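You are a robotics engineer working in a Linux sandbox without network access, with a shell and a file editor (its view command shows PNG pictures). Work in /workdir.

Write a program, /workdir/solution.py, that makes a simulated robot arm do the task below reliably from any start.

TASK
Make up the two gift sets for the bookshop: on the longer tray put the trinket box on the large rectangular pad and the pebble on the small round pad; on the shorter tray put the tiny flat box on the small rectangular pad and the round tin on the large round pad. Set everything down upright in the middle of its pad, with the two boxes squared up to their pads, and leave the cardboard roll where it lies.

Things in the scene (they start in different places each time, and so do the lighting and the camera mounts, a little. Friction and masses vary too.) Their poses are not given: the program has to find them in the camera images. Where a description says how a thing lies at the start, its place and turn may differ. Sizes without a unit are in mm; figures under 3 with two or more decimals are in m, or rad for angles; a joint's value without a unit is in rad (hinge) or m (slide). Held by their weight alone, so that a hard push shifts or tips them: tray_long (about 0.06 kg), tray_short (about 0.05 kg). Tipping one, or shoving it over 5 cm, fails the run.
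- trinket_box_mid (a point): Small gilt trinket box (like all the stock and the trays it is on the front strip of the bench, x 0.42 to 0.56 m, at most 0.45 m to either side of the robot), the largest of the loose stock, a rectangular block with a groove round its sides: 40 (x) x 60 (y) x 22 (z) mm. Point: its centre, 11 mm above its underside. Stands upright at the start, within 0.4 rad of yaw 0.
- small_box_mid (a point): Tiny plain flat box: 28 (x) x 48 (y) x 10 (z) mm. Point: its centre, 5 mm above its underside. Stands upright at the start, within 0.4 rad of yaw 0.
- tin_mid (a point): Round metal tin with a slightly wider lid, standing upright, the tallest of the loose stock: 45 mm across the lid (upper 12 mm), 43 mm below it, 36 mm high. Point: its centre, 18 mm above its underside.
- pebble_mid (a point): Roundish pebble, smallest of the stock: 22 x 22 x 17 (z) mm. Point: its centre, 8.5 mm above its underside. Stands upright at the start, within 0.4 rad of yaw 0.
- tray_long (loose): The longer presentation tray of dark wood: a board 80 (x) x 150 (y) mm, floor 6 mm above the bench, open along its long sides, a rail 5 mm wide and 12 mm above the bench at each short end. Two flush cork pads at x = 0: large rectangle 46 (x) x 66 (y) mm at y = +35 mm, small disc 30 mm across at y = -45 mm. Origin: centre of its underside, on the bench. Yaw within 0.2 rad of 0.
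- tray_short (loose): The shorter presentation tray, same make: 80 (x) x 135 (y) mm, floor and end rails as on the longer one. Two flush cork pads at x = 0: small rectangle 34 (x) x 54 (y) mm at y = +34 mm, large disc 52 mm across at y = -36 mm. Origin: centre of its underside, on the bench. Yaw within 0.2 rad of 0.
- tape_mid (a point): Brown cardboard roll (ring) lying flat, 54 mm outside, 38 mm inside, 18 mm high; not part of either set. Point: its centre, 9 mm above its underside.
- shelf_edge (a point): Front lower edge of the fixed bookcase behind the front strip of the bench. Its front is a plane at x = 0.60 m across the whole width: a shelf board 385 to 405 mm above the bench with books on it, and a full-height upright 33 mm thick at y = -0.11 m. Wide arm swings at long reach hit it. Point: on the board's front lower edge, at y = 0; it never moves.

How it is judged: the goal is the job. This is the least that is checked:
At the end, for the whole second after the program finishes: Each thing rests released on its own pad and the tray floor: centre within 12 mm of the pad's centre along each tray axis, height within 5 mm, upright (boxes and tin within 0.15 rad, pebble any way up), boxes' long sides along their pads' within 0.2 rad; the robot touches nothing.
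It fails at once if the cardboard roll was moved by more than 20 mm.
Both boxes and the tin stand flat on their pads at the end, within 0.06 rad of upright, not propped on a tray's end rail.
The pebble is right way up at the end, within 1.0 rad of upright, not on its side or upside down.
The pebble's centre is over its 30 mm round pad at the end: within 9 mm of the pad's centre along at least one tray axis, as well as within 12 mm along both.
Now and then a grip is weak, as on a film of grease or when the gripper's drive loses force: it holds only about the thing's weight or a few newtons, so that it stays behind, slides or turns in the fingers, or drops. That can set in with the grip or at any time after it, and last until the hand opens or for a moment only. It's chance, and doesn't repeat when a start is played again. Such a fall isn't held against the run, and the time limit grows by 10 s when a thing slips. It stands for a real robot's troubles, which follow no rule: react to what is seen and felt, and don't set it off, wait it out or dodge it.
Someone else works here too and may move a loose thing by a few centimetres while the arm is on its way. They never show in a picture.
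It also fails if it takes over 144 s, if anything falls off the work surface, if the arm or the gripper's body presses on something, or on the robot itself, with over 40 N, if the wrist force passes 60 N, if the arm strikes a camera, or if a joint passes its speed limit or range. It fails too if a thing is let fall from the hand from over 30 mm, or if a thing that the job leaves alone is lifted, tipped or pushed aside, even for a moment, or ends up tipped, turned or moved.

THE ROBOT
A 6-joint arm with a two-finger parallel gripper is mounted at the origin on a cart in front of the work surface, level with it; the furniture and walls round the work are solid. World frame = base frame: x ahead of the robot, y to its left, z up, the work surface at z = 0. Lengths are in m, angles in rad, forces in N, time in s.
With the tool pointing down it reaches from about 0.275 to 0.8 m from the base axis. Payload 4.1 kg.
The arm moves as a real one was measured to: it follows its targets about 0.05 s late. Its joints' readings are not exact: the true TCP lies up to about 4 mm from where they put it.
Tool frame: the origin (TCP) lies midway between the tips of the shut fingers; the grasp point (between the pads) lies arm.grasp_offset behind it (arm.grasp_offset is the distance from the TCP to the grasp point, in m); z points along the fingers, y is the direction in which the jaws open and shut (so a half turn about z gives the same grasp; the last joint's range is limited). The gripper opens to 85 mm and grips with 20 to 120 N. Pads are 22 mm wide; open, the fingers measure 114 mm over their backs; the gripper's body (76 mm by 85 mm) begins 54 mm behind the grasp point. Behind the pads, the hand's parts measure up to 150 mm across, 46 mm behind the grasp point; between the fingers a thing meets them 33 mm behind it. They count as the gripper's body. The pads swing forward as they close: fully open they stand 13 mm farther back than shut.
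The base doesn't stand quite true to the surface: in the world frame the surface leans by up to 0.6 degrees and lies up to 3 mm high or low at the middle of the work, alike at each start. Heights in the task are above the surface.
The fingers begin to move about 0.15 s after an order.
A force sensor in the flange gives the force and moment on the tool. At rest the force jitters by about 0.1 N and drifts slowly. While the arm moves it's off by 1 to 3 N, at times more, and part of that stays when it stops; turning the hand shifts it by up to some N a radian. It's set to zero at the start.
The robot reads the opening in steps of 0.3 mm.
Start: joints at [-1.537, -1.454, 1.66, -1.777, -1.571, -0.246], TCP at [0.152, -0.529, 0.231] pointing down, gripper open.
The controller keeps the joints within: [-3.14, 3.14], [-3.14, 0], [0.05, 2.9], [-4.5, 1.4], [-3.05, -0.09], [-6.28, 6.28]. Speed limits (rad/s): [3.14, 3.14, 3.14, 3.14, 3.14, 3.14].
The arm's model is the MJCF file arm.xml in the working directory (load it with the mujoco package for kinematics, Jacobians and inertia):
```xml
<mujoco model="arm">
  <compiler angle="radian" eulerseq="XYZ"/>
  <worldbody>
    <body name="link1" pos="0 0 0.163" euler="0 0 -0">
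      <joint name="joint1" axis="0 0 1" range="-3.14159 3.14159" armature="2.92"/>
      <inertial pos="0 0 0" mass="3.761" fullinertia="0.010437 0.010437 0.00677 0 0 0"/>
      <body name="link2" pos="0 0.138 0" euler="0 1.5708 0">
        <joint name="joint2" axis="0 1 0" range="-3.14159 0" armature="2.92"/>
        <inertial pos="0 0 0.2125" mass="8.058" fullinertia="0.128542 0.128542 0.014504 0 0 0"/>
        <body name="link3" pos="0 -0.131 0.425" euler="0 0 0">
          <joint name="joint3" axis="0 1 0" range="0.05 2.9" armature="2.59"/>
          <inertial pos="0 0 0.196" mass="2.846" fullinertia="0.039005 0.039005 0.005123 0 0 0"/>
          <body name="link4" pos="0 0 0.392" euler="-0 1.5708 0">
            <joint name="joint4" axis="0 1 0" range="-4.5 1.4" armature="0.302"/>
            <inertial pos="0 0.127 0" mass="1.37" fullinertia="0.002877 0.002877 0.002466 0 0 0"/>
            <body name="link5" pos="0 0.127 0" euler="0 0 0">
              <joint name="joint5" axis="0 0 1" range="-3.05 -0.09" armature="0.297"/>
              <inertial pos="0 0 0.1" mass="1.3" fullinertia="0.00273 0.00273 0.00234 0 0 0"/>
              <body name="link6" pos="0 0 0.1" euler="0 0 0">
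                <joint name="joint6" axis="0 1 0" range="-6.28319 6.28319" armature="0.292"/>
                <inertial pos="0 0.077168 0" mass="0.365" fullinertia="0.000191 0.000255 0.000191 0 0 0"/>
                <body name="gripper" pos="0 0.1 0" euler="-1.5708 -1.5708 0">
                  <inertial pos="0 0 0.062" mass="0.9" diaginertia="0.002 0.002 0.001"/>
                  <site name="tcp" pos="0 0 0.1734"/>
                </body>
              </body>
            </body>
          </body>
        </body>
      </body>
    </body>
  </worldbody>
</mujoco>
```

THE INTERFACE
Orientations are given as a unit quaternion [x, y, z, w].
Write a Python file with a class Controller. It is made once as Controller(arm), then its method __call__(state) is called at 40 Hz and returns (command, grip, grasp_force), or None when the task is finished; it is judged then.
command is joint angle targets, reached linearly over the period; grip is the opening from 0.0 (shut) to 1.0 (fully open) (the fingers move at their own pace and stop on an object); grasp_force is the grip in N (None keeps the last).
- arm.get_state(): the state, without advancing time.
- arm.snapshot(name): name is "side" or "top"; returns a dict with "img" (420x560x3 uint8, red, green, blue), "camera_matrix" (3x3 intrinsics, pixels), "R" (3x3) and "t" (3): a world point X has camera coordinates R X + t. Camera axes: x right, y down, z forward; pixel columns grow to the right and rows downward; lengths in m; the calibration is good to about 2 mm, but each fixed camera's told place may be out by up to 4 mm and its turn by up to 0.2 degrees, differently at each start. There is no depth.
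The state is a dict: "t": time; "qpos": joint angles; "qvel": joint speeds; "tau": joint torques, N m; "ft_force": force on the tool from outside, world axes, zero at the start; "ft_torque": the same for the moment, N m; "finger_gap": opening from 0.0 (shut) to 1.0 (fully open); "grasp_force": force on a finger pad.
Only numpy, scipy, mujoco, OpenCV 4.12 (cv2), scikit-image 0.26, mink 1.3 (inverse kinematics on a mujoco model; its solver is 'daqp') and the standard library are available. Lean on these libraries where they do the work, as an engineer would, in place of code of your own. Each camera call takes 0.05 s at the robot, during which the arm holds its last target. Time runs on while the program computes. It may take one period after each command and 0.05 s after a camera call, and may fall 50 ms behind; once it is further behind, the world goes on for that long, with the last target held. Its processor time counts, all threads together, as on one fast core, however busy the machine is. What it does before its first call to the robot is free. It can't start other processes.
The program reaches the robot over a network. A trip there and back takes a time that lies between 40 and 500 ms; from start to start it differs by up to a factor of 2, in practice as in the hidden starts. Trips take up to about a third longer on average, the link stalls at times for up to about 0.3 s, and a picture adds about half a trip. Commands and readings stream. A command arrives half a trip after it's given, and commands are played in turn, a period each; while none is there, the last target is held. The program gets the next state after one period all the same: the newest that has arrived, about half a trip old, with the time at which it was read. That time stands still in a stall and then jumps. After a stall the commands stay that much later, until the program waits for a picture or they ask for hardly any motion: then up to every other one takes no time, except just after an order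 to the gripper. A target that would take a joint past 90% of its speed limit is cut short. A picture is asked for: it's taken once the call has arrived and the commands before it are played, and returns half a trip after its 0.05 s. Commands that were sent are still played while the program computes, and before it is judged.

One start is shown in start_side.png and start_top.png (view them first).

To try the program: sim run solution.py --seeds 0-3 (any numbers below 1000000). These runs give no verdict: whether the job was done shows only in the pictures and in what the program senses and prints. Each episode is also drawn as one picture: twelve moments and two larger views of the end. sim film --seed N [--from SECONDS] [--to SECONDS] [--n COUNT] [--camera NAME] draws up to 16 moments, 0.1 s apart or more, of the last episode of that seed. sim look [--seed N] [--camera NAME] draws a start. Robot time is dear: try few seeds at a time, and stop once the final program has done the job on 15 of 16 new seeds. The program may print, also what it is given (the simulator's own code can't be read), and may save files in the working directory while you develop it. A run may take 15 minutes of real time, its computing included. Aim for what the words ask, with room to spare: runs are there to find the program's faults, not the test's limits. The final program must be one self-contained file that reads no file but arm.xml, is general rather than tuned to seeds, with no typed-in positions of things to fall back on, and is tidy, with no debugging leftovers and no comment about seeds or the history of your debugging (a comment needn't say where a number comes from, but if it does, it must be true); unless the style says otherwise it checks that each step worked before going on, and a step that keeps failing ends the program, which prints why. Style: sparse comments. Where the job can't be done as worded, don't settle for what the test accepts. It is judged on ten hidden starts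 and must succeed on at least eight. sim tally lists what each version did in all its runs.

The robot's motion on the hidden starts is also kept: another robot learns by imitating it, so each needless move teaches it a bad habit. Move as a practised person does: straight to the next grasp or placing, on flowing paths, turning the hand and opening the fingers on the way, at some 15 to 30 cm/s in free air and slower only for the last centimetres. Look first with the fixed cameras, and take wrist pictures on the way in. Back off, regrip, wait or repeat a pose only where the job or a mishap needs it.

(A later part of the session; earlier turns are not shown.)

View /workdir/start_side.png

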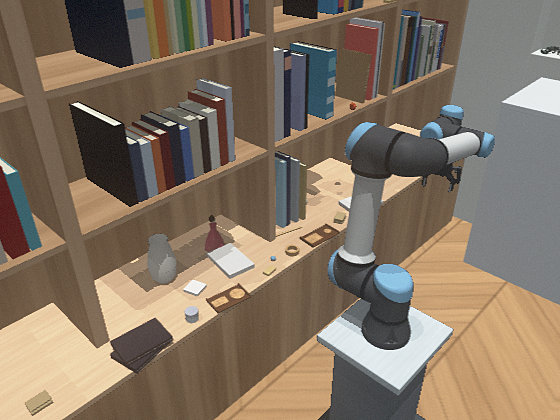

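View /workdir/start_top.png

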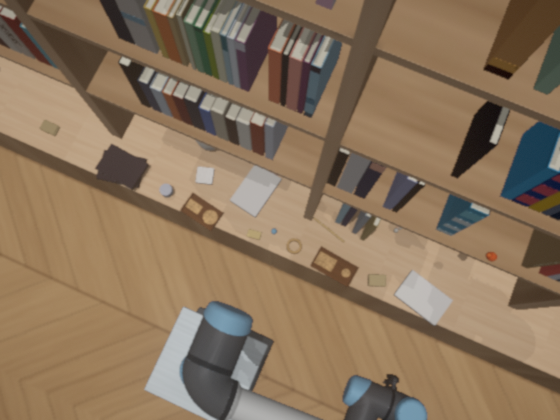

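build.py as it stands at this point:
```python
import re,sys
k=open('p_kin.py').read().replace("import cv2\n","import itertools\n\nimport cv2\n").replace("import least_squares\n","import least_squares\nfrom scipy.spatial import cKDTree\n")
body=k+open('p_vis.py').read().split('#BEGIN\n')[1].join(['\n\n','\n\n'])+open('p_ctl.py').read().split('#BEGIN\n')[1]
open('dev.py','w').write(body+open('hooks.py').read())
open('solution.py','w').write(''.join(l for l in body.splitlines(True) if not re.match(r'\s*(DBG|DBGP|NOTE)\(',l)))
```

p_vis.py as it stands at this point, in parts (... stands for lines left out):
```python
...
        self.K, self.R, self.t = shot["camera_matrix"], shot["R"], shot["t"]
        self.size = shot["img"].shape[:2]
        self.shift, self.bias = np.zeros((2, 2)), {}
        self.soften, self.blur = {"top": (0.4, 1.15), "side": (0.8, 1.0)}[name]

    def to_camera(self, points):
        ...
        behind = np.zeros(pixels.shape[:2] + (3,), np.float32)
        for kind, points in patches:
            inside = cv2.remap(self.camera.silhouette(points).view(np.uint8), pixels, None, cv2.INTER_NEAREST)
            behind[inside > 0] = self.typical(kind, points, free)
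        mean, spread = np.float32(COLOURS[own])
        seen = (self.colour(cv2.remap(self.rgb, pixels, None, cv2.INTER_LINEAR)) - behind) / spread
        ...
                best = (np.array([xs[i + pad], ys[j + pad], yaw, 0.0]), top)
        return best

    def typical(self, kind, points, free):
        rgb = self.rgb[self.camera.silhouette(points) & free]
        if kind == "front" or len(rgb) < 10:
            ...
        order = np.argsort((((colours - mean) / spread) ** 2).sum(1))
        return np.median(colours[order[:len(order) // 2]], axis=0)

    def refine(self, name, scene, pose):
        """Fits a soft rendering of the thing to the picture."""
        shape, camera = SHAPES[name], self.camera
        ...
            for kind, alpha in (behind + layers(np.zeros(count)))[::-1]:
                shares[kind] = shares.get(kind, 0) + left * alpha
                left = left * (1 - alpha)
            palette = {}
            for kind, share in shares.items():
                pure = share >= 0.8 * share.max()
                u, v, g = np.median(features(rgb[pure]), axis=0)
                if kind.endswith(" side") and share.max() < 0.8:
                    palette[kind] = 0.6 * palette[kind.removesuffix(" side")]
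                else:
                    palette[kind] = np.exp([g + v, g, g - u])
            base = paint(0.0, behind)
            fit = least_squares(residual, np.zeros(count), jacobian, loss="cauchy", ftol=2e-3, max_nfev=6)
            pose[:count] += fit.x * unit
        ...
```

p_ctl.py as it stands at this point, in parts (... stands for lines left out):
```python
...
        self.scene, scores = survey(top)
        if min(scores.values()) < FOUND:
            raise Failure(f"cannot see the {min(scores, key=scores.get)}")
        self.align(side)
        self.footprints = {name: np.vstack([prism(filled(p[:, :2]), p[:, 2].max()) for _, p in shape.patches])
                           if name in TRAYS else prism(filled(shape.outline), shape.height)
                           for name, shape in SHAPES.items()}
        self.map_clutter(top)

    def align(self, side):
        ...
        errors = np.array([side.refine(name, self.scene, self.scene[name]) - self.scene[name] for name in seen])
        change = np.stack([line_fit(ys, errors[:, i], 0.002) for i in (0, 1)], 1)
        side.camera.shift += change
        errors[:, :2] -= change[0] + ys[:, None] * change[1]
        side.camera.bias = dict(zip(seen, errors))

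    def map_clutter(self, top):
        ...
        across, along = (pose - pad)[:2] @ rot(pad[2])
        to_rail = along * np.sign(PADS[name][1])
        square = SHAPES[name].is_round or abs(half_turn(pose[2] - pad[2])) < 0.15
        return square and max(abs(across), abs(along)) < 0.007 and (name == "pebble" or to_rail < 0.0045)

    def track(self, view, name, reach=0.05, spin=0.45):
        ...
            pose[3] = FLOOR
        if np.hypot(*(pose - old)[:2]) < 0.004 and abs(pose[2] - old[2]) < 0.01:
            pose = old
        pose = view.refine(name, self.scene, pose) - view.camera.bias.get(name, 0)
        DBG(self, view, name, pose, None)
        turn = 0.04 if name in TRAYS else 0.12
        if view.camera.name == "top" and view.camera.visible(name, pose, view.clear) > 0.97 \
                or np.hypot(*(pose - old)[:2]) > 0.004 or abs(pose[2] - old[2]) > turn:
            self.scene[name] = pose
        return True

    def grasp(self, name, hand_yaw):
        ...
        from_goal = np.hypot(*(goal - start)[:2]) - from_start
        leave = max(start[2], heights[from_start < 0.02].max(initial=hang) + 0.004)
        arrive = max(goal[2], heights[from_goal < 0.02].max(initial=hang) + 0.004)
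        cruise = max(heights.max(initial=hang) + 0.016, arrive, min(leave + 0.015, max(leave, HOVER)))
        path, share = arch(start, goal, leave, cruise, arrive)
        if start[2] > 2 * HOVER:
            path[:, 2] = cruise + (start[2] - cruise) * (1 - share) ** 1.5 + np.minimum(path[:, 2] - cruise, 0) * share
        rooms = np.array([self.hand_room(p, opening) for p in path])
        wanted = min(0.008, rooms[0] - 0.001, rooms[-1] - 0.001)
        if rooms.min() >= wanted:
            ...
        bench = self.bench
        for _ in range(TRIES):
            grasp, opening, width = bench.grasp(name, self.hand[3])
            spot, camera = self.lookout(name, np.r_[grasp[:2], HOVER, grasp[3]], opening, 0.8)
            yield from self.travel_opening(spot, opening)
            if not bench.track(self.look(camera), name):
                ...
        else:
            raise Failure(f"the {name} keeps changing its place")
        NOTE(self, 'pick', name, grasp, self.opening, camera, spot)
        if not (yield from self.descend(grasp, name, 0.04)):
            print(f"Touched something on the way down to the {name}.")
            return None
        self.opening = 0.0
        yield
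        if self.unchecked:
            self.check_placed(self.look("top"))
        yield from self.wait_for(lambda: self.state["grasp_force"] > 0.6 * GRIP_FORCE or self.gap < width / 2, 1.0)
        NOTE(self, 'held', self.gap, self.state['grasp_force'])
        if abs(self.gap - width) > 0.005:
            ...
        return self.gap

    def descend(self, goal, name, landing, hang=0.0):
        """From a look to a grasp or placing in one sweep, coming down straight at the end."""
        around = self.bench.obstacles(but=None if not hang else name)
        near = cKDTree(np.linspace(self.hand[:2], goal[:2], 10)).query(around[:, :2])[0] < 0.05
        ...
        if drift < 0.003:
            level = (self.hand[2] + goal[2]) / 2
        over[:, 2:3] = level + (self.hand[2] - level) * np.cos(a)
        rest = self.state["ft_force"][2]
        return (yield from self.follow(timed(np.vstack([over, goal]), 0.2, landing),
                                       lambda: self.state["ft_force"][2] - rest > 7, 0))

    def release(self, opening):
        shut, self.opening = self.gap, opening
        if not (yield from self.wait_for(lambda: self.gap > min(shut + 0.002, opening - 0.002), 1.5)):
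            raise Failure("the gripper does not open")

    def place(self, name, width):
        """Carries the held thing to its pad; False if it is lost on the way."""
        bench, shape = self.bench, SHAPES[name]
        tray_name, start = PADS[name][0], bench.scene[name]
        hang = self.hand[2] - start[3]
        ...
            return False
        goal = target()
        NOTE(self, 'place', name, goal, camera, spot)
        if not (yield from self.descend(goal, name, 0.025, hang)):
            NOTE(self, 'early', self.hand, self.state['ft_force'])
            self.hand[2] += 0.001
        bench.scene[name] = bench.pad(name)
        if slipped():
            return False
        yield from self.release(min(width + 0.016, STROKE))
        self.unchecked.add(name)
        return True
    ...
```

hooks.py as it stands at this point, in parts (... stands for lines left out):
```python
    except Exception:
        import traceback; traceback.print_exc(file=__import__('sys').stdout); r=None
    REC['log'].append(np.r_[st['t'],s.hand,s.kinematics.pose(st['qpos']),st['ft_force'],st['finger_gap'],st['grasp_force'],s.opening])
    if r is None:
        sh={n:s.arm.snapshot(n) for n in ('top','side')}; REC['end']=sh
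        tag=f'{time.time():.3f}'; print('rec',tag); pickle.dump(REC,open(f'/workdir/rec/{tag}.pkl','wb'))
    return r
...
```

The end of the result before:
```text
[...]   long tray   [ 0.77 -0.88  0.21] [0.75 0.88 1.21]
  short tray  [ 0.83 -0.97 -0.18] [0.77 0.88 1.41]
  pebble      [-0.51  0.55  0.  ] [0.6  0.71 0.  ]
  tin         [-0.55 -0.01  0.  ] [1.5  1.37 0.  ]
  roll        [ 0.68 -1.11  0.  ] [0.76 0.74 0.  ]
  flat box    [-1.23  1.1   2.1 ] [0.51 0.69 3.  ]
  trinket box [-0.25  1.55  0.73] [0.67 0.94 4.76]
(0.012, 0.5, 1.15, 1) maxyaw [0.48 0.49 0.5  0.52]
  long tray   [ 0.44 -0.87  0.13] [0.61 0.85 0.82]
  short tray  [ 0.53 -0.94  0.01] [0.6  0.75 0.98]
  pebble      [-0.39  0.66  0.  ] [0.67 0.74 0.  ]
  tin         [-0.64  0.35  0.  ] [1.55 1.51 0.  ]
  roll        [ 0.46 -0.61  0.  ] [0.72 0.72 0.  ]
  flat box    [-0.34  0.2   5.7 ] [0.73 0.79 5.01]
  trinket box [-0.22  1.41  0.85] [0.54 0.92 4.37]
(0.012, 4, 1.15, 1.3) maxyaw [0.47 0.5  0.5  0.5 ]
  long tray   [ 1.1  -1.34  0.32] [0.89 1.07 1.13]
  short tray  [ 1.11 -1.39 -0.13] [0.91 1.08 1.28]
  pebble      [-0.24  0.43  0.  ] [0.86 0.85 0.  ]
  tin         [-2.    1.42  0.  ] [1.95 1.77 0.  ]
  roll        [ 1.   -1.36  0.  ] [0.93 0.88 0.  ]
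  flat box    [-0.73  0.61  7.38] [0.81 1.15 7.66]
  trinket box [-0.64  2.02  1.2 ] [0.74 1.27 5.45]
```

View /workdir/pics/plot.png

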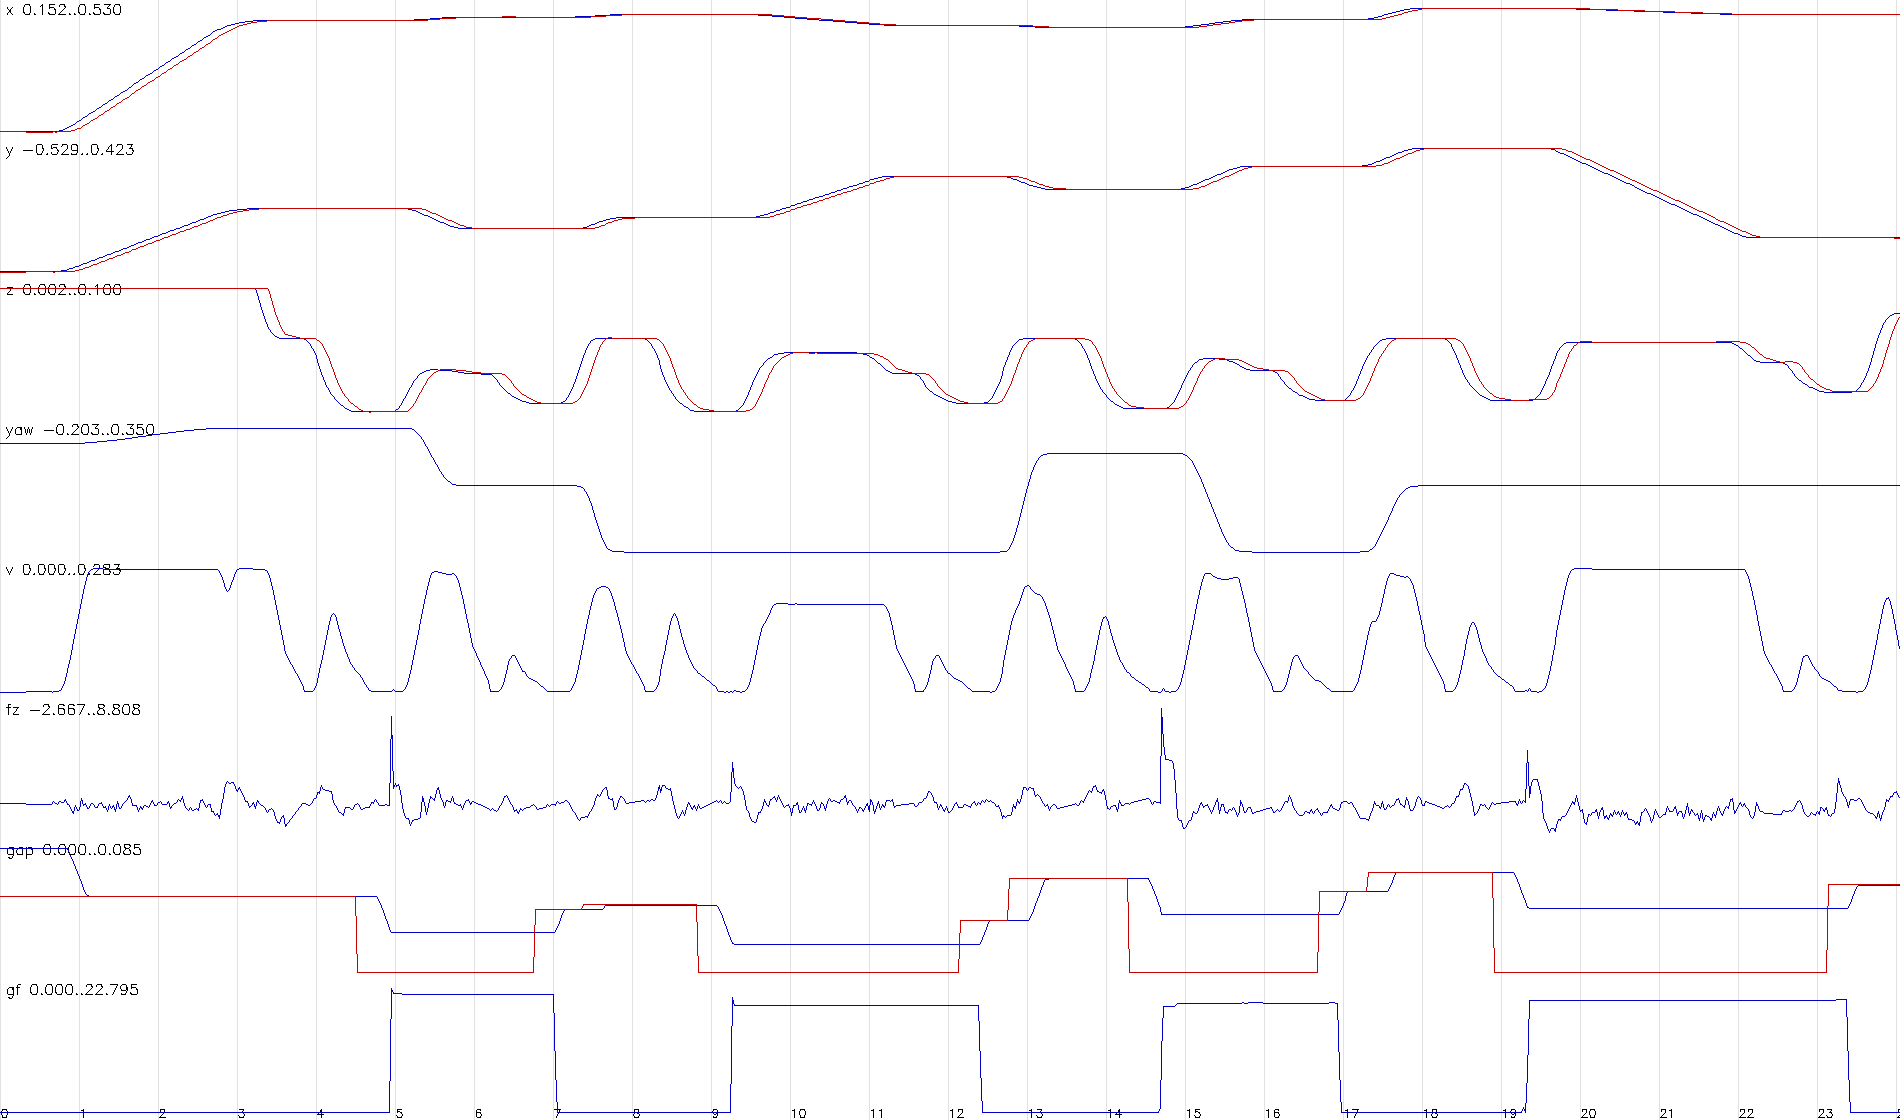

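```bash
cd /workdir; python - <<'E'
s=open('p_vis.py').read()
s=s.replace('"side": (0.8, 1.0)','"side": (0.8, 0.85)')
a=s.index("    def typical(");b=s.index("    def refine(")
s=s[:a]+'''    def learn_trays(self, scene):
        """Notes how this camera shows the wood and the cork, while the pads are bare."""
        masks = {"wood": False, "cork": False}
        for name in TRAYS:
            for kind, points in SHAPES[name].patches:
                masks[kind] = masks[kind] | self.camera.silhouette(placed(points, scene[name]))
        masks["wood"] &= ~masks["cork"]
        for kind, mask in masks.items():
            inner = cv2.erode(mask.view(np.uint8), np.ones((3, 3))) & self.clear
            self.camera.colours[kind] = np.median(self.colour(self.rgb[inner > 0]), axis=0)

'''+s[b:]
s=s.replace("self.typical(kind, points, free)","self.camera.colours[kind]")
s=s.replace("        self.soften, self.blur","        self.colours = {kind: np.array(mean) for kind, (mean, _) in COLOURS.items()}\n        self.soften, self.blur")
s=s.replace('''            palette = {}
            for kind, share in shares.items():
                pure = share >= 0.8 * share.max()
                u, v, g = np.median(features(rgb[pure]), axis=0)
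                if kind.endswith(" side") and share.max() < 0.8:
                    palette[kind] = 0.6 * palette[kind.removesuffix(" side")]
                else:
                    palette[kind] = np.exp([g + v, g, g - u])
''','''            tone = {kind: np.median(features(rgb[share >= 0.8 * share.max()]), axis=0)
                    for kind, share in shares.items()}
            # A patch too thin to show its own colour takes it from its neighbour.
            for kind, share in shares.items():
                if kind.endswith(" side") and share.max() < 0.8:
                    tone[kind] = tone[kind.removesuffix(" side")] - [0, 0, 0.5]
                elif kind == "cork" and (share > 0.85).sum() < 8:
                    tone[kind] = tone["wood"] + camera.colours["cork"] - camera.colours["wood"]
            palette = {kind: np.exp([g + v, g, g - u]) for kind, (u, v, g) in tone.items()}
''')
open('p_vis.py','w').write(s)

s=open('p_ctl.py').read()
s=s.replace('''        self.align(side)
''','''        self.align(side)
        top.learn_trays(self.scene)
        side.learn_trays(self.scene)
        self.sure, self.seated = set(SHAPES), set()
''')
s=s.replace('''        errors[:, :2] -= change[0] + ys[:, None] * change[1]
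        side.camera.bias = dict(zip(seen, errors))''','''        side.camera.bias = dict(zip(seen, errors[:, :2] - change[0] - ys[:, None] * change[1]))''')
s=s.replace('''        pose = view.refine(name, self.scene, pose) - view.camera.bias.get(name, 0)
''','''        pose = view.refine(name, self.scene, pose)
        if not pose[3]:
            pose[:2] -= view.camera.bias.get(name, 0)
''')
s=s.replace('''        turn = 0.04 if name in TRAYS else 0.12
        if view.camera.name == "top" and view.camera.visible(name, pose, view.clear) > 0.97 \\
                or np.hypot(*(pose - old)[:2]) > 0.004 or abs(pose[2] - old[2]) > turn:
            self.scene[name] = pose
''','''        # The first picture had nothing in the way, so it stands unless the thing has plainly moved.
        if np.hypot(*(pose - old)[:2]) > 0.006 or abs(pose[2] - old[2]) > (0.06 if name in TRAYS else 0.2):
            self.sure.discard(name)
            self.seated.discard(name)
        if name not in self.sure:
            self.scene[name] = pose
''')
s=s.replace('''        return square and max(abs(across), abs(along)) < 0.007 and (name == "pebble" or to_rail < 0.0045)''','''        off_rail = name == "pebble" or name in self.seated or to_rail < 0.003
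        return square and off_rail and max(abs(across), abs(along)) < 0.007''')
s=s.replace("min(leave + 0.015, max(leave, HOVER)))","min(leave + 0.015, HOVER))")
s=s.replace('''        path, share = arch(start, goal, leave, cruise, arrive)
        if start[2] > 2 * HOVER:
            path[:, 2] = cruise + (start[2] - cruise) * (1 - share) ** 1.5 + np.minimum(path[:, 2] - cruise, 0) * share
''','''        if start[2] > cruise:
            share = np.linspace(0, 1, 100)
            path = start + share[:, None] * (goal - start)
            path[:, 2] += (cruise - goal[2]) * np.sqrt(1 - share ** 8) * share
        else:
            path, share = arch(start, goal, leave, max(cruise, leave), arrive)
''')
s=s.replace("np.r_[grasp[:2], HOVER, grasp[3]]","np.r_[grasp[:2], max(HOVER, grasp[2] + 0.065), grasp[3]]")
s=s.replace('''        self.opening = 0.0
        yield
''','''        self.opening = 0.0
        bench.sure.discard(name)
        bench.seated.discard(name)
        yield
''')
s=s.replace('''        rest = self.state["ft_force"][2]
        return (yield from self.follow(timed(np.vstack([over, goal]), 0.2, landing),
                                       lambda: self.state["ft_force"][2] - rest > 7, 0))
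''','''        rest = self.state["ft_force"][2]

        def height():
            return self.kinematics.pose(self.state["qpos"])[2] - bench_z(goal[1]) - goal[2]

        def touched():
            return self.state["ft_force"][2] - rest > (3.5 if height() < 0.01 else 6)

        if (yield from self.follow(timed(np.vstack([over, goal]), 0.2, landing), touched, 0)) and hang:
            yield from self.wait_for(lambda: touched() or height() < 0.0015, 0.6)
        return max(height(), 0.0) if touched() else 0.0
''')
s=s.replace('''        """From a look to a grasp or placing in one sweep, coming down straight at the end."""''','''        """From a look to a grasp or placing in one sweep. Returns how far short it was when it felt a touch."""''')
s=s.replace('''        if not (yield from self.descend(grasp, name, 0.04)):''','''        if (yield from self.descend(grasp, name, 0.04)):''')
s=s.replace('''        if not (yield from self.descend(goal, name, 0.025, hang)):
            NOTE(self, 'early', self.hand, self.state['ft_force'])
            self.hand[2] += 0.001
        bench.scene[name] = bench.pad(name)
        if slipped():
            return False
''','''        short = yield from self.descend(goal, name, 0.025, hang)
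        if short > 0.002 and name != "pebble":
            print(f"The {name} touched down early; moving it off the rail.")
            NOTE(self, 'early', short, self.hand, self.state['ft_force'])
            goal[:2] -= rot(goal[3] - turn) @ [0, 0.003] * np.sign(...)
        bench.scene[name] = bench.pad(name)
        if slipped():
            return False
        if short <= 0.002:
            bench.seated.add(name)
''').replace('''            goal[:2] -= rot(goal[3] - turn) @ [0, 0.003] * np.sign(...)
''','''            inward = (bench.scene[tray_name] - goal)[:2]
            goal[:2] += 0.004 * inward / np.hypot(*inward)
            yield from self.follow(timed(np.array([self.hand, np.r_[self.hand[:2], goal[2] + short + 0.006, goal[3]]])))
            short = yield from self.descend(goal, name, 0.015, hang)
''')
open('p_ctl.py','w').write(s)

s=open('hooks.py').read()
s=s.replace("        sh={n:","        sh={n:").replace('''    if r is None:
''','''    if r is None and 'away' not in REC:
        REC['away']=1; REC['T']=len(REC['log']); print('done at',round(st['t'],1))
        def away():
            yield from s.follow(timed(np.array([s.hand,s.hand+[0,0,.03,0],[.3,-.35,.16,s.hand[3]]])))
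        s.steps=away(); return _call(s,st)
    if r is None:
        REC['scene']=s.bench.scene; REC['cams']={n:(c.shift,c.colours) for n,c in s.cameras.items()}; REC['q']=s.q
''')
open('hooks.py','w').write(s)
E
python build.py; sim run dev.py --seeds 3-10 | grep -v drawn
```

```text
seed 3: ran (33.86 s, 0.31 s of it while the program computed)
  peaks (forces smoothed over 0.04 s; joint_speed as a share of its limit): {'wrist_N': 47.69, 'joint_speed': 0.26}; upsets: ['trinket_box was moved 25 mm at 10.4 s']
  printed:
       top pebble score 0.79 vis 1.00 d [ 0. -0.  0.]
    2.6 pick pebble [ 475 -377    3   28] 46 top [ 385 -407   68   28]
    4.2 held 19 21266
       side long tray score 0.48 vis 0.63 d [ 1.4 -2.3  0.8]
    5.2 place pebble [ 477 -300    9   28] side [ 477 -300   33   28]
       side tin score 0.84 vis 0.99 d [ 0.  -0.8  0. ]
    7.8 pick tin [ 503 -115   11 -127] 68 side [ 503 -115   76 -127]
       top pebble score 0.81 vis 1.00 d [-0.4 -0.2 -2.8]
       PLACED pebble top [-0.4 -0.1 -2.8] True
    9.0 held 44 19935
       side short tray score 0.59 vis 0.90 d [ 0.8 -1.9  1.5]
    11.0 place tin [ 471  212   18 -127] side [ 471  212   41 -127]
       side flat box score 0.84 vis 1.00 d [-0.6  1.7  7. ]
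    13.6 pick flat box [ 488   12    2 -303] 52 side [ 488   12   67 -303]
       top tin score 0.84 vis 1.00 d [-2.6 -0.5 12.7]
       PLACED tin top [-2.5 -0.8 12.7] True
    14.9 held 27 21734
       side short tray score 0.59 vis 0.89 d [ 0.8 -1.4 -0.1]
    16.7 place flat box [ 480  282    9 -127] side [ 480  282   54 -127]
       side trinket box score 0.82 vis 1.00 d [-13.6  22.9  -1.8]
    19.3 pick trinket box [477 448   5 -18] 64 side [491 425  70   0]
    20.6 held 39 20501
    The trinket box slipped from the fingers.
       top trinket box score 0.22 vis 0.97 d [ 120.3 -150.    37.5]
       side trinket box score 0.80 vis 0.82 d [-3.3 -2.1  0.7]
       side trinket box score 0.80 vis 0.89 d [-0.2 -0.3 -0.6]
    23.1 pick trinket box [474 445   5 -17] 64 side [474 446  70 -11]
    24.3 held 39 20484
       side long tray score 0.26 vis 0.48 d [19.1  0.  20. ]
       top long tray score 0.61 vis 0.36 d [ 0.4  2.6 -0.7]
    27.9 place trinket box [ 475 -220   11   28] side [ 475 -220   35   28]
    The trinket box touched down early; moving it off the rail.
    28.4 early 10 [ 475 -220   14   28] [-1005 -3105 10514]
       side trinket box score 0.81 vis 0.97 d [-0.3 -0.1 -1.9]
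       PLACED trinket box side [-0.3 -0.1 -1.9] True
       side flat box score 0.82 vis 1.00 d [-4.   0.6 -0.4]
       PLACED flat box side [-4.   0.  -0.4] True
    Both gift sets are made up.
    done at 30.2
    rec 1799214730.282
seed 4: ran (44.44 s, 0.32 s of it while the program computed)
  peaks (forces smoothed over 0.04 s; joint_speed as a share of its limit): {'wrist_N': 51.56, 'joint_speed': 0.35}
  printed:
       side pebble score 0.80 vis 1.00 d [ 0.4 -0.1  0. ]
    4.1 pick pebble [ 490   87    3 -186] 46 side [ 490   87   68 -186]
    5.4 held 19 19210
       side long tray score 0.59 vis 0.89 d [ 0.2 -2.3  2.9]
    7.0 place pebble [ 485  212    9 -186] side [ 485  212   33 -186]
       side trinket box score 0.84 vis 0.88 d [-0.5 -1.1 -1.1]
    9.6 pick trinket box [ 531  398    5 -152] 64 side [ 531  398   70 -152]
    10.9 held 39 21422
       side long tray score 0.66 vis 0.81 d [-0.1 -0.8  0.9]
    12.1 place trinket box [ 500  291   11 -186] side [ 500  291   35 -186]
       side flat box score 0.83 vis 1.00 d [-1.   0.5  0. ]
    15.0 pick flat box [501   8   2 207] 52 side [501   8  67 207]
       top trinket box score 0.80 vis 1.00 d [-1.3  7.2 -1.7]
       PLACED trinket box top [-2.6  6.8 -1.7] False
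       top pebble score 0.79 vis 1.00 d [-2.3  0.4 18.6]
       PLACED pebble top [-2.3 -0.1 18.6] True
    16.3 held 27 21513
       side short tray score 0.38 vis 0.50 d [ 8.9 -2.5 20. ]
       top short tray score 0.42 vis 0.70 d [ -7.  -47.9  -8.1]
    18.3 place flat box [ 487 -272    9 -226] side [ 491 -224   32 -145]
       side tin score 0.84 vis 0.96 d [-2.1  1.1  0. ]
    21.2 pick tin [ 490  -95   11 -226] 68 side [ 490  -95   76 -226]
       top flat box score 0.70 vis 1.00 d [-1.1  1.1  1.7]
       PLACED flat box top [-1.3  0.8  1.7] True
    22.4 held 44 21340
       side short tray score 0.58 vis 0.75 d [ 6.4 45.7  8.7]
    24.1 place tin [ 481 -295   18 -139] side [ 471 -340   41 -226]
    The tin touched down early; moving it off the rail.
    24.9 early 9 [ 481 -295   19 -139] [-7188  -318 36399]
       side flat box score 0.58 vis 0.86 d [-2.8  4.  -3.9]
    27.0 pick flat box [ 483 -267    8 -248] 52 side [ 486 -271   73 -209]
    28.3 held 28 18369
       side short tray score 0.43 vis 0.59 d [0.6 0.3 3.1]
    29.4 place flat box [ 490 -226    9 -108] side [ 490 -226   54 -139]
       side trinket box score 0.78 vis 0.87 d [-2.2 -5.5 -2.5]
       top flat box score 0.78 vis 1.00 d [0.4 1.5 2.4]
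       PLACED flat box top [0.3 1.6 2.4] True
       top tin score 0.79 vis 1.00 d [-10.4 -13.4  13.9]
       PLACED tin top [-10.5 -14.7  10.8] False
       top tin score 0.79 vis 1.00 d [0.3 0.3 0. ]
    36.6 pick tin [ 471 -308   17 -108] 68 top [ 470 -219   82 -108]
    38.2 held 43 19799
       side short tray score 0.46 vis 0.72 d [-0.6 -1.2 -1.9]
    39.1 place tin [ 481 -296   18 -127] side [ 482 -295   41 -108]
       top tin score 0.75 vis 0.99 d [-1.2 -3.4 12.7]
       PLACED tin top [-0.8 -3.5 12.7] True
    Both gift sets are made up.
    done at 41.2
    rec 1799214739.777
seed 5: ran (34.36 s, 0.29 s of it while the program computed)
  peaks (forces smoothed over 0.04 s; joint_speed as a share of its limit): {'wrist_N': 3.06, 'joint_speed': 0.59}
  printed:
       top trinket box score 0.75 vis 0.85 d [-1.   1.2  5.1]
    2.6 pick trinket box [ 526 -405    5   18] 64 top [ 436 -435   70   18]
    4.2 held 39 21602
       top long tray score 0.64 vis 0.39 d [ 0.9  2.6 -1.1]
    5.6 place trinket box [ 478 -221   11  -89] top [ 478 -221   35  -89]
       side pebble score 0.78 vis 1.00 d [ 0.8 -0.6  0. ]
    7.9 pick pebble [ 528 -115    3 -612] 46 side [ 528 -115   68 -612]
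    9.2 held 19 18779
       side long tray score 0.35 vis 0.69 d [-0.2  0.   0. ]
       top long tray score 0.28 vis 0.71 d [22.3 77.5  0. ]
    Cannot see the long tray; going by where it was.
    11.2 place pebble [ 471 -301    9  -89] side [ 471 -301   33  -89]
       side flat box score 0.77 vis 1.00 d [-0.6 -0.1  7. ]
    14.5 pick flat box [484 125   2 107] 52 side [484 125  67 107]
       top trinket box score 0.82 vis 1.00 d [-2.  -1.2 -0.5]
       PLACED trinket box top [-1.9 -1.3 -0.5] True
       top pebble score 0.77 vis 1.00 d [0.2 2.5 8.9]
       PLACED pebble top [0.  2.5 8.9] True
    15.8 held 27 21878
       side short tray score 0.62 vis 0.80 d [ 0.6 -0.2  2.6]
    17.3 place flat box [ 498  299    9 -200] side [ 498  299   32 -200]
       side tin score 0.86 vis 0.84 d [ 1.  -1.3  0. ]
    19.6 pick tin [ 549  395   11 -200] 68 side [ 549  395   76 -200]
    20.9 held 44 20402
    The tin slipped from the fingers.
       top tin score 0.31 vis 1.00 d [-74.6 127.5   0. ]
       side tin score 0.87 vis 1.00 d [-2.2  3.3  0. ]
       side tin score 0.86 vis 0.84 d [ 0.1 -0.4  0. ]
    23.5 pick tin [ 545  394   11 -200] 68 side [ 545  395   76 -200]
    24.8 held 44 21165
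       side short tray score 0.73 vis 0.89 d [-0.3 -1.5  1.6]
    26.1 place tin [ 484  231   18 -200] side [ 484  231   41 -200]
       side tin score 0.82 vis 0.95 d [-2.2  2.2 20. ]
       PLACED tin side [-2.6  1.8 20. ] True
       side flat box score 0.20 vis 1.00 d [  2.5 -12.5   0. ]
       side flat box score 0.16 vis 1.00 d [  2.5 -12.5   0. ]
       top flat box score 0.46 vis 0.47 d [  -4.8  -85.2 -154.1]
       side flat box score 0.46 vis 0.88 d [ -38.4 -131.6   26.5]
       side flat box score 0.44 vis 1.00 d [-13.4  67.6 -30.5]
    Stopped: no room for the fingers round the flat box
    done at 29.6
    rec 1799214739.804
seed 6: ran (34.08 s, 0.32 s of it while the program computed)
  peaks (forces smoothed over 0.04 s; joint_speed as a share of its limit): {'wrist_N': 16.04, 'joint_speed': 0.68}
  printed:
       top pebble score 0.77 vis 1.00 d [-0.  -0.1  0. ]
    2.7 pick pebble [ 531 -432    3  -62] 46 top [ 441 -462   68  -62]
    4.4 held 19 21115
       side long tray score 0.66 vis 0.89 d [ 0.4 -1.6  1.6]
    8.3 place pebble [481 208   9 -62] side [481 208  33 -62]
       side tin score 0.77 vis 1.00 d [-0.1  0.3  0. ]
    10.8 pick tin [490  94  11 713] 68 side [490  94  76 713]
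    12.1 held 44 21771
       side short tray score 0.65 vis 0.62 d [-1.3 -3.1 -0.4]
    14.6 place tin [ 503 -320   18  -73] side [ 503 -320   41  -73]
       side trinket box score 0.80 vis 0.87 d [ 1.2 -2.   3.7]
    17.8 pick trinket box [ 474    8    5 -396] 64 side [ 474    8   70 -396]
       top tin score 0.82 vis 1.00 d [-0.4  0.5  7.3]
       PLACED tin top [-0.4  0.5  7.3] True
       top pebble score 0.80 vis 1.00 d [-3.4 -1.5  6.2]
       PLACED pebble top [-3.3 -1.7  6.2] True
    19.1 held 39 21543
       side long tray score 0.74 vis 0.78 d [ 1.  -0.1  1. ]
    20.9 place trinket box [486 287  11 -62] side [486 287  35 -62]
       side flat box score 0.86 vis 0.98 d [-0.4 -0.7  1.1]
    23.2 pick flat box [ 517  396    2 -454] 52 side [ 517  396   67 -454]
    24.5 held 27 22482
       side short tray score 0.49 vis 0.53 d [-1.6 -3.  -2.3]
    27.6 place flat box [ 508 -250    9  -73] side [ 508 -250   54  -73]
    The flat box touched down early; moving it off the rail.
    28.4 early 5 [ 508 -250    9  -73] [-178 -913 6161]
       side trinket box score 0.81 vis 1.00 d [-1.4  1.9  0.4]
       PLACED trinket box side [-1.5  1.8  0.4] True
       side flat box score 0.71 vis 1.00 d [-3.2  3.4 14. ]
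       PLACED flat box side [-3.4  3.1 14. ] True
    Both gift sets are made up.
    done at 30.4
    rec 1799214725.242
seed 7: ran (30.0 s, 0.35 s of it while the program computed)
  peaks (forces smoothed over 0.04 s; joint_speed as a share of its limit): {'wrist_N': 5.47, 'joint_speed': 0.21}
  printed:
       top flat box score 0.85 vis 0.80 d [-1.1 -0.7 -0.1]
    2.7 pick flat box [ 499 -374    2  293] 52 top [ 409 -404   67  293]
    4.3 held 27 21602
       side short tray score 0.70 vis 0.68 d [ 1.  -0.7 -0.9]
    7.6 place flat box [482 303   9 140] side [482 303  32 140]
       side tin score 0.85 vis 0.95 d [-0.6 -0.2  0. ]
    9.9 pick tin [492 414  11 140] 68 side [492 414  76 140]
    11.2 held 44 19931
       side short tray score 0.71 vis 0.93 d [ 0.1 -1.6 -0.3]
    12.7 place tin [492 234  18 140] side [492 234  41 140]
       side pebble score 0.80 vis 1.00 d [-0.2 -0.2  0. ]
    15.6 pick pebble [ 494    1    3 -109] 46 side [ 494    1   68 -109]
       top tin score 0.83 vis 1.00 d [ -2.    2.3 -14. ]
       PLACED tin top [ -1.6   2.6 -14. ] True
       top flat box score 0.73 vis 1.00 d [-1.2  1.4 -2.5]
       PLACED flat box top [-1.   1.6 -2.5] True
    16.9 held 19 19482
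       side long tray score 0.51 vis 0.69 d [-0.4 -1.3  2.7]
    19.0 place pebble [ 475 -286    9 -109] side [ 475 -286   33 -109]
       side trinket box score 0.73 vis 0.97 d [-0.4  0.4  5.5]
    21.7 pick trinket box [ 519  -95    5 -116] 64 side [ 519  -95   70 -116]
       top pebble score 0.80 vis 1.00 d [-0.7  1.3 10.9]
       PLACED pebble top [-0.8  1.2 10.9] True
    22.9 held 39 21654
       side long tray score 0.31 vis 0.79 d [ 7.4 50.   0. ]
       top long tray score 0.61 vis 0.37 d [-0.   2.9  0.2]
    24.4 place trinket box [ 484 -206   11 -109] side [ 484 -206   35 -109]
       side trinket box score 0.72 vis 1.00 d [-4.8  2.5 11.3]
       PLACED trinket box side [-5.   2.  11.3] True
    Both gift sets are made up.
    done at 26.2
    rec 1799214767.789
seed 8: ran (38.13 s, 0.41 s of it while the program computed)
  peaks (forces smoothed over 0.04 s; joint_speed as a share of its limit): {'wrist_N': 23.64, 'joint_speed': 0.41}; upsets: ['trinket_box was moved 16 mm at 2.8 s']
  printed:
       side trinket box score 0.75 vis 0.97 d [  8.   11.9 -12. ]
    3.7 pick trinket box [ 516  -16    5 -389] 64 side [ 508  -28   70 -270]
    4.9 held 40 19346
       side long tray score 0.67 vis 0.70 d [-0.1 -0.7 -0.2]
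    6.9 place trinket box [477 308  11 113] side [477 308  35 113]
       side pebble score 0.78 vis 1.00 d [-0.3 -0.2  0. ]
    9.4 pick pebble [494 108   3 113] 46 side [494 108  68 113]
       top trinket box score 0.79 vis 1.00 d [-2.5  8.2  0.5]
       PLACED trinket box top [-1.6  8.4  0.5] False
    10.6 held 19 21197
       side long tray score 0.74 vis 0.90 d [ 0.2 -2.1  0.2]
    12.1 place pebble [486 228   9 113] side [486 228  33 113]
       side trinket box score 0.77 vis 0.89 d [ 0.  -7.3  2.6]
       side flat box score 0.84 vis 0.97 d [-0.3 -0.2  3.5]
    15.4 pick flat box [ 541  417    2 -413] 52 side [ 541  417   67 -413]
    16.6 held 27 21818
       side short tray score 0.41 vis 0.58 d [ 2.5 -2.5  0. ]
       top short tray score 0.44 vis 0.67 d [ -2.  -44.6 -19.5]
    20.0 place flat box [ 514 -275    9 -245] side [ 510 -230   32  -49]
       side tin score 0.85 vis 0.92 d [ 0.6 -2.2  0. ]
    22.7 pick tin [ 476 -101   11 -245] 68 side [ 476 -101   76 -245]
       top pebble score 0.77 vis 1.00 d [ -2.4  -0.4 -11.3]
       PLACED pebble top [ -2.4  -0.2 -11.3] True
       top flat box score 0.68 vis 1.00 d [-2.5  4.8  2. ]
       PLACED flat box top [-3.6  4.1  2. ] True
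    24.0 held 44 20288
       side short tray score 0.61 vis 0.88 d [ 1.3 43.5 18.8]
    25.5 place tin [ 505 -301   18  -56] side [ 497 -343   41 -245]
    The tin touched down early; moving it off the rail.
    26.3 early 10 [ 505 -301   21  -56] [-3302  -981 15027]
       side flat box score 0.69 vis 1.00 d [ 3.5 12.8  1.8]
    28.4 pick flat box [ 515 -258    8 -207] 52 side [ 512 -270   73 -224]
    29.6 held 27 20955
       side short tray score 0.48 vis 0.74 d [ 1.  -0.6  2.9]
    30.6 place flat box [ 509 -231    9  -28] side [ 509 -231   54  -56]
       side flat box score 0.45 vis 1.00 d [-1.3  2.  -5.1]
       PLACED flat box side [-1.3  2.  -5.1] True
       top tin score 0.11 vis 0.97 d [-15.  -15.    5.6]
       top tin score 0.25 vis 1.00 d [29.5 82.5  5.6]
       side tin score 0.28 vis 1.00 d [ 92.  -40.    5.6]
       top tin score 0.47 vis 1.00 d [ 91.4 592.5   5.6]
    Stopped: no room for the fingers round the tin
    done at 34.9
    rec 1799214790.891
seed 9: ran (32.72 s, 0.31 s of it while the program computed)
  peaks (forces smoothed over 0.04 s; joint_speed as a share of its limit): {'wrist_N': 20.27, 'joint_speed': 0.6}; upsets: ['trinket_box was moved 22 mm at 5.7 s']
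  printed:
       top tin score 0.87 vis 0.77 d [-2.2 -0.3  0. ]
    2.5 pick tin [ 516 -398   11  179] 68 top [ 426 -428   76  179]
    4.1 held 44 20501
       side short tray score 0.61 vis 0.93 d [ 0.9 -0.7 -0.5]
    7.0 place tin [498 215  18 179] side [498 215  41 179]
       side trinket box score 0.75 vis 0.97 d [-19.6 -12.2  -5.7]
    9.3 pick trinket box [ 470   99    5 -460] 64 side [ 490  111   70 -404]
    10.6 held 39 20234
       side long tray score 0.36 vis 0.52 d [ 6.3 -2.5  0. ]
       top long tray score 0.62 vis 0.38 d [ 1.7  2.4 -2.4]
    12.6 place trinket box [ 485 -204   11  113] side [ 485 -204   35  113]
    The trinket box touched down early; moving it off the rail.
    13.2 early 5 [ 485 -204   12  113] [-2802 -2511  8243]
       side flat box score 0.81 vis 1.00 d [ 2.1 -1.1  1. ]
    15.9 pick flat box [ 532 -101    1 1502] 72 side [ 532 -101   66 1502]
       top tin score 0.82 vis 1.00 d [ -1.4  -0.  -17.9]
       PLACED tin top [ -1.3   0.2 -17.9] True
    17.2 held 47 21364
       side short tray score 0.64 vis 0.84 d [ 1.7 -0.2  0.3]
    19.3 place flat box [ 486  283   10 1750] side [ 486  283   53 1750]
       side pebble score 0.82 vis 1.00 d [ 0.6 -1.2  0. ]
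    22.1 pick pebble [ 501  417    3 3255] 46 side [ 501  417   68 3255]
       top trinket box score 0.81 vis 1.00 d [-0.8  4.  -0.4]
       PLACED trinket box top [-0.3  4.  -0.4] True
    23.4 held 19 21190
       side long tray score 0.44 vis 0.76 d [-0.6 -1.3 -1.4]
    27.6 place pebble [ 494 -284    9 3255] side [ 494 -284   33 3255]
       side pebble score 0.80 vis 1.00 d [  2.2   3.6 -11.3]
       PLACED pebble side [  2.6   3.3 -11.3] True
       side flat box score 0.81 vis 1.00 d [-1.3  2.7 -2.9]
       PLACED flat box side [-0.8  2.9 -2.9] True
    Both gift sets are made up.
    done at 29.4
    rec 1799214788.330
seed 10: ran (37.64 s, 0.29 s of it while the program computed)
  peaks (forces smoothed over 0.04 s; joint_speed as a share of its limit): {'wrist_N': 3.56, 'joint_speed': 0.43}
  printed:
       side tin score 0.81 vis 1.00 d [ 0.5 -0.7  0. ]
    3.8 pick tin [482  13  11 139] 68 side [482  13  76 139]
    5.0 held 44 20225
       side short tray score 0.35 vis 0.73 d [  3.4  -2.5 -20. ]
       top short tray score 0.19 vis 0.52 d [  0.9  80.  -20. ]
    Cannot see the short tray; going by where it was.
    7.2 place tin [ 489 -301   18  139] side [ 489 -301   41  139]
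       side flat box score 0.79 vis 1.00 d [-0.3 -0.   8.9]
    9.7 pick flat box [ 521 -134    2 -285] 52 side [ 521 -134   67 -285]
       top tin score 0.83 vis 1.00 d [  0.9  -0.4 -13.9]
       PLACED tin top [  0.9  -0.6 -13.9] True
    11.0 held 27 21421
    The flat box slipped from the fingers.
       top flat box score 0.30 vis 1.00 d [ 67.  -97.5  37.5]
       side flat box score 0.77 vis 1.00 d [-2.8  1.2  8.4]
       side flat box score 0.78 vis 1.00 d [-0.7  0.5  1.1]
    13.3 pick flat box [ 517 -132    2 -190] 52 side [ 518 -133   67 -201]
    14.6 held 27 21693
    The flat box slipped from the fingers.
       top flat box score 0.32 vis 1.00 d [  70.6 -100.    37.5]
       side flat box score 0.79 vis 1.00 d [-3.2  0.6  5.6]
       side flat box score 0.77 vis 1.00 d [-0.3 -1.   3.9]
    17.1 pick flat box [ 513 -133    2  -95] 52 side [ 514 -132   67 -134]
    18.4 held 27 21582
       side short tray score 0.35 vis 0.61 d [  0.9   2.5 -20. ]
       top short tray score 0.42 vis 0.79 d [  3.4 -67.5 -20. ]
    Cannot see the short tray; going by where it was.
    19.8 place flat box [ 479 -231    9  139] side [ 479 -231   54  139]
       side pebble score 0.75 vis 1.00 d [-0.1  0.   0. ]
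    23.1 pick pebble [ 476   97    3 -150] 46 side [ 476   97   68 -150]
       top flat box score 0.75 vis 1.00 d [-0.1  0.6 -2.8]
       PLACED flat box top [-0.   0.7 -2.8] True
    24.4 held 19 19082
       side long tray score 0.43 vis 0.90 d [-0.7 -0.3  0.2]
    25.6 place pebble [ 487  203    9 -150] side [ 487  203   33 -150]
       side trinket box score 0.82 vis 0.91 d [ 1.1 -1.2  1.8]
    28.2 pick trinket box [545 399   5  62] 64 side [545 399  70  62]
    29.5 held 39 20480
       side long tray score 0.45 vis 0.80 d [0.7 0.5 1. ]
    30.7 place trinket box [ 499  282   11 -150] side [ 499  282   35 -150]
       side trinket box score 0.82 vis 0.95 d [-4.1  1.9  0.9]
       PLACED trinket box side [-4.3  1.3  0.9] True
       side pebble score 0.78 vis 1.00 d [-3.6 -0.  15. ]
       PLACED pebble side [-3.6 -0.6 15. ] True
    Both gift sets are made up.
    done at 32.4
    rec 1799214794.748
8 run
```

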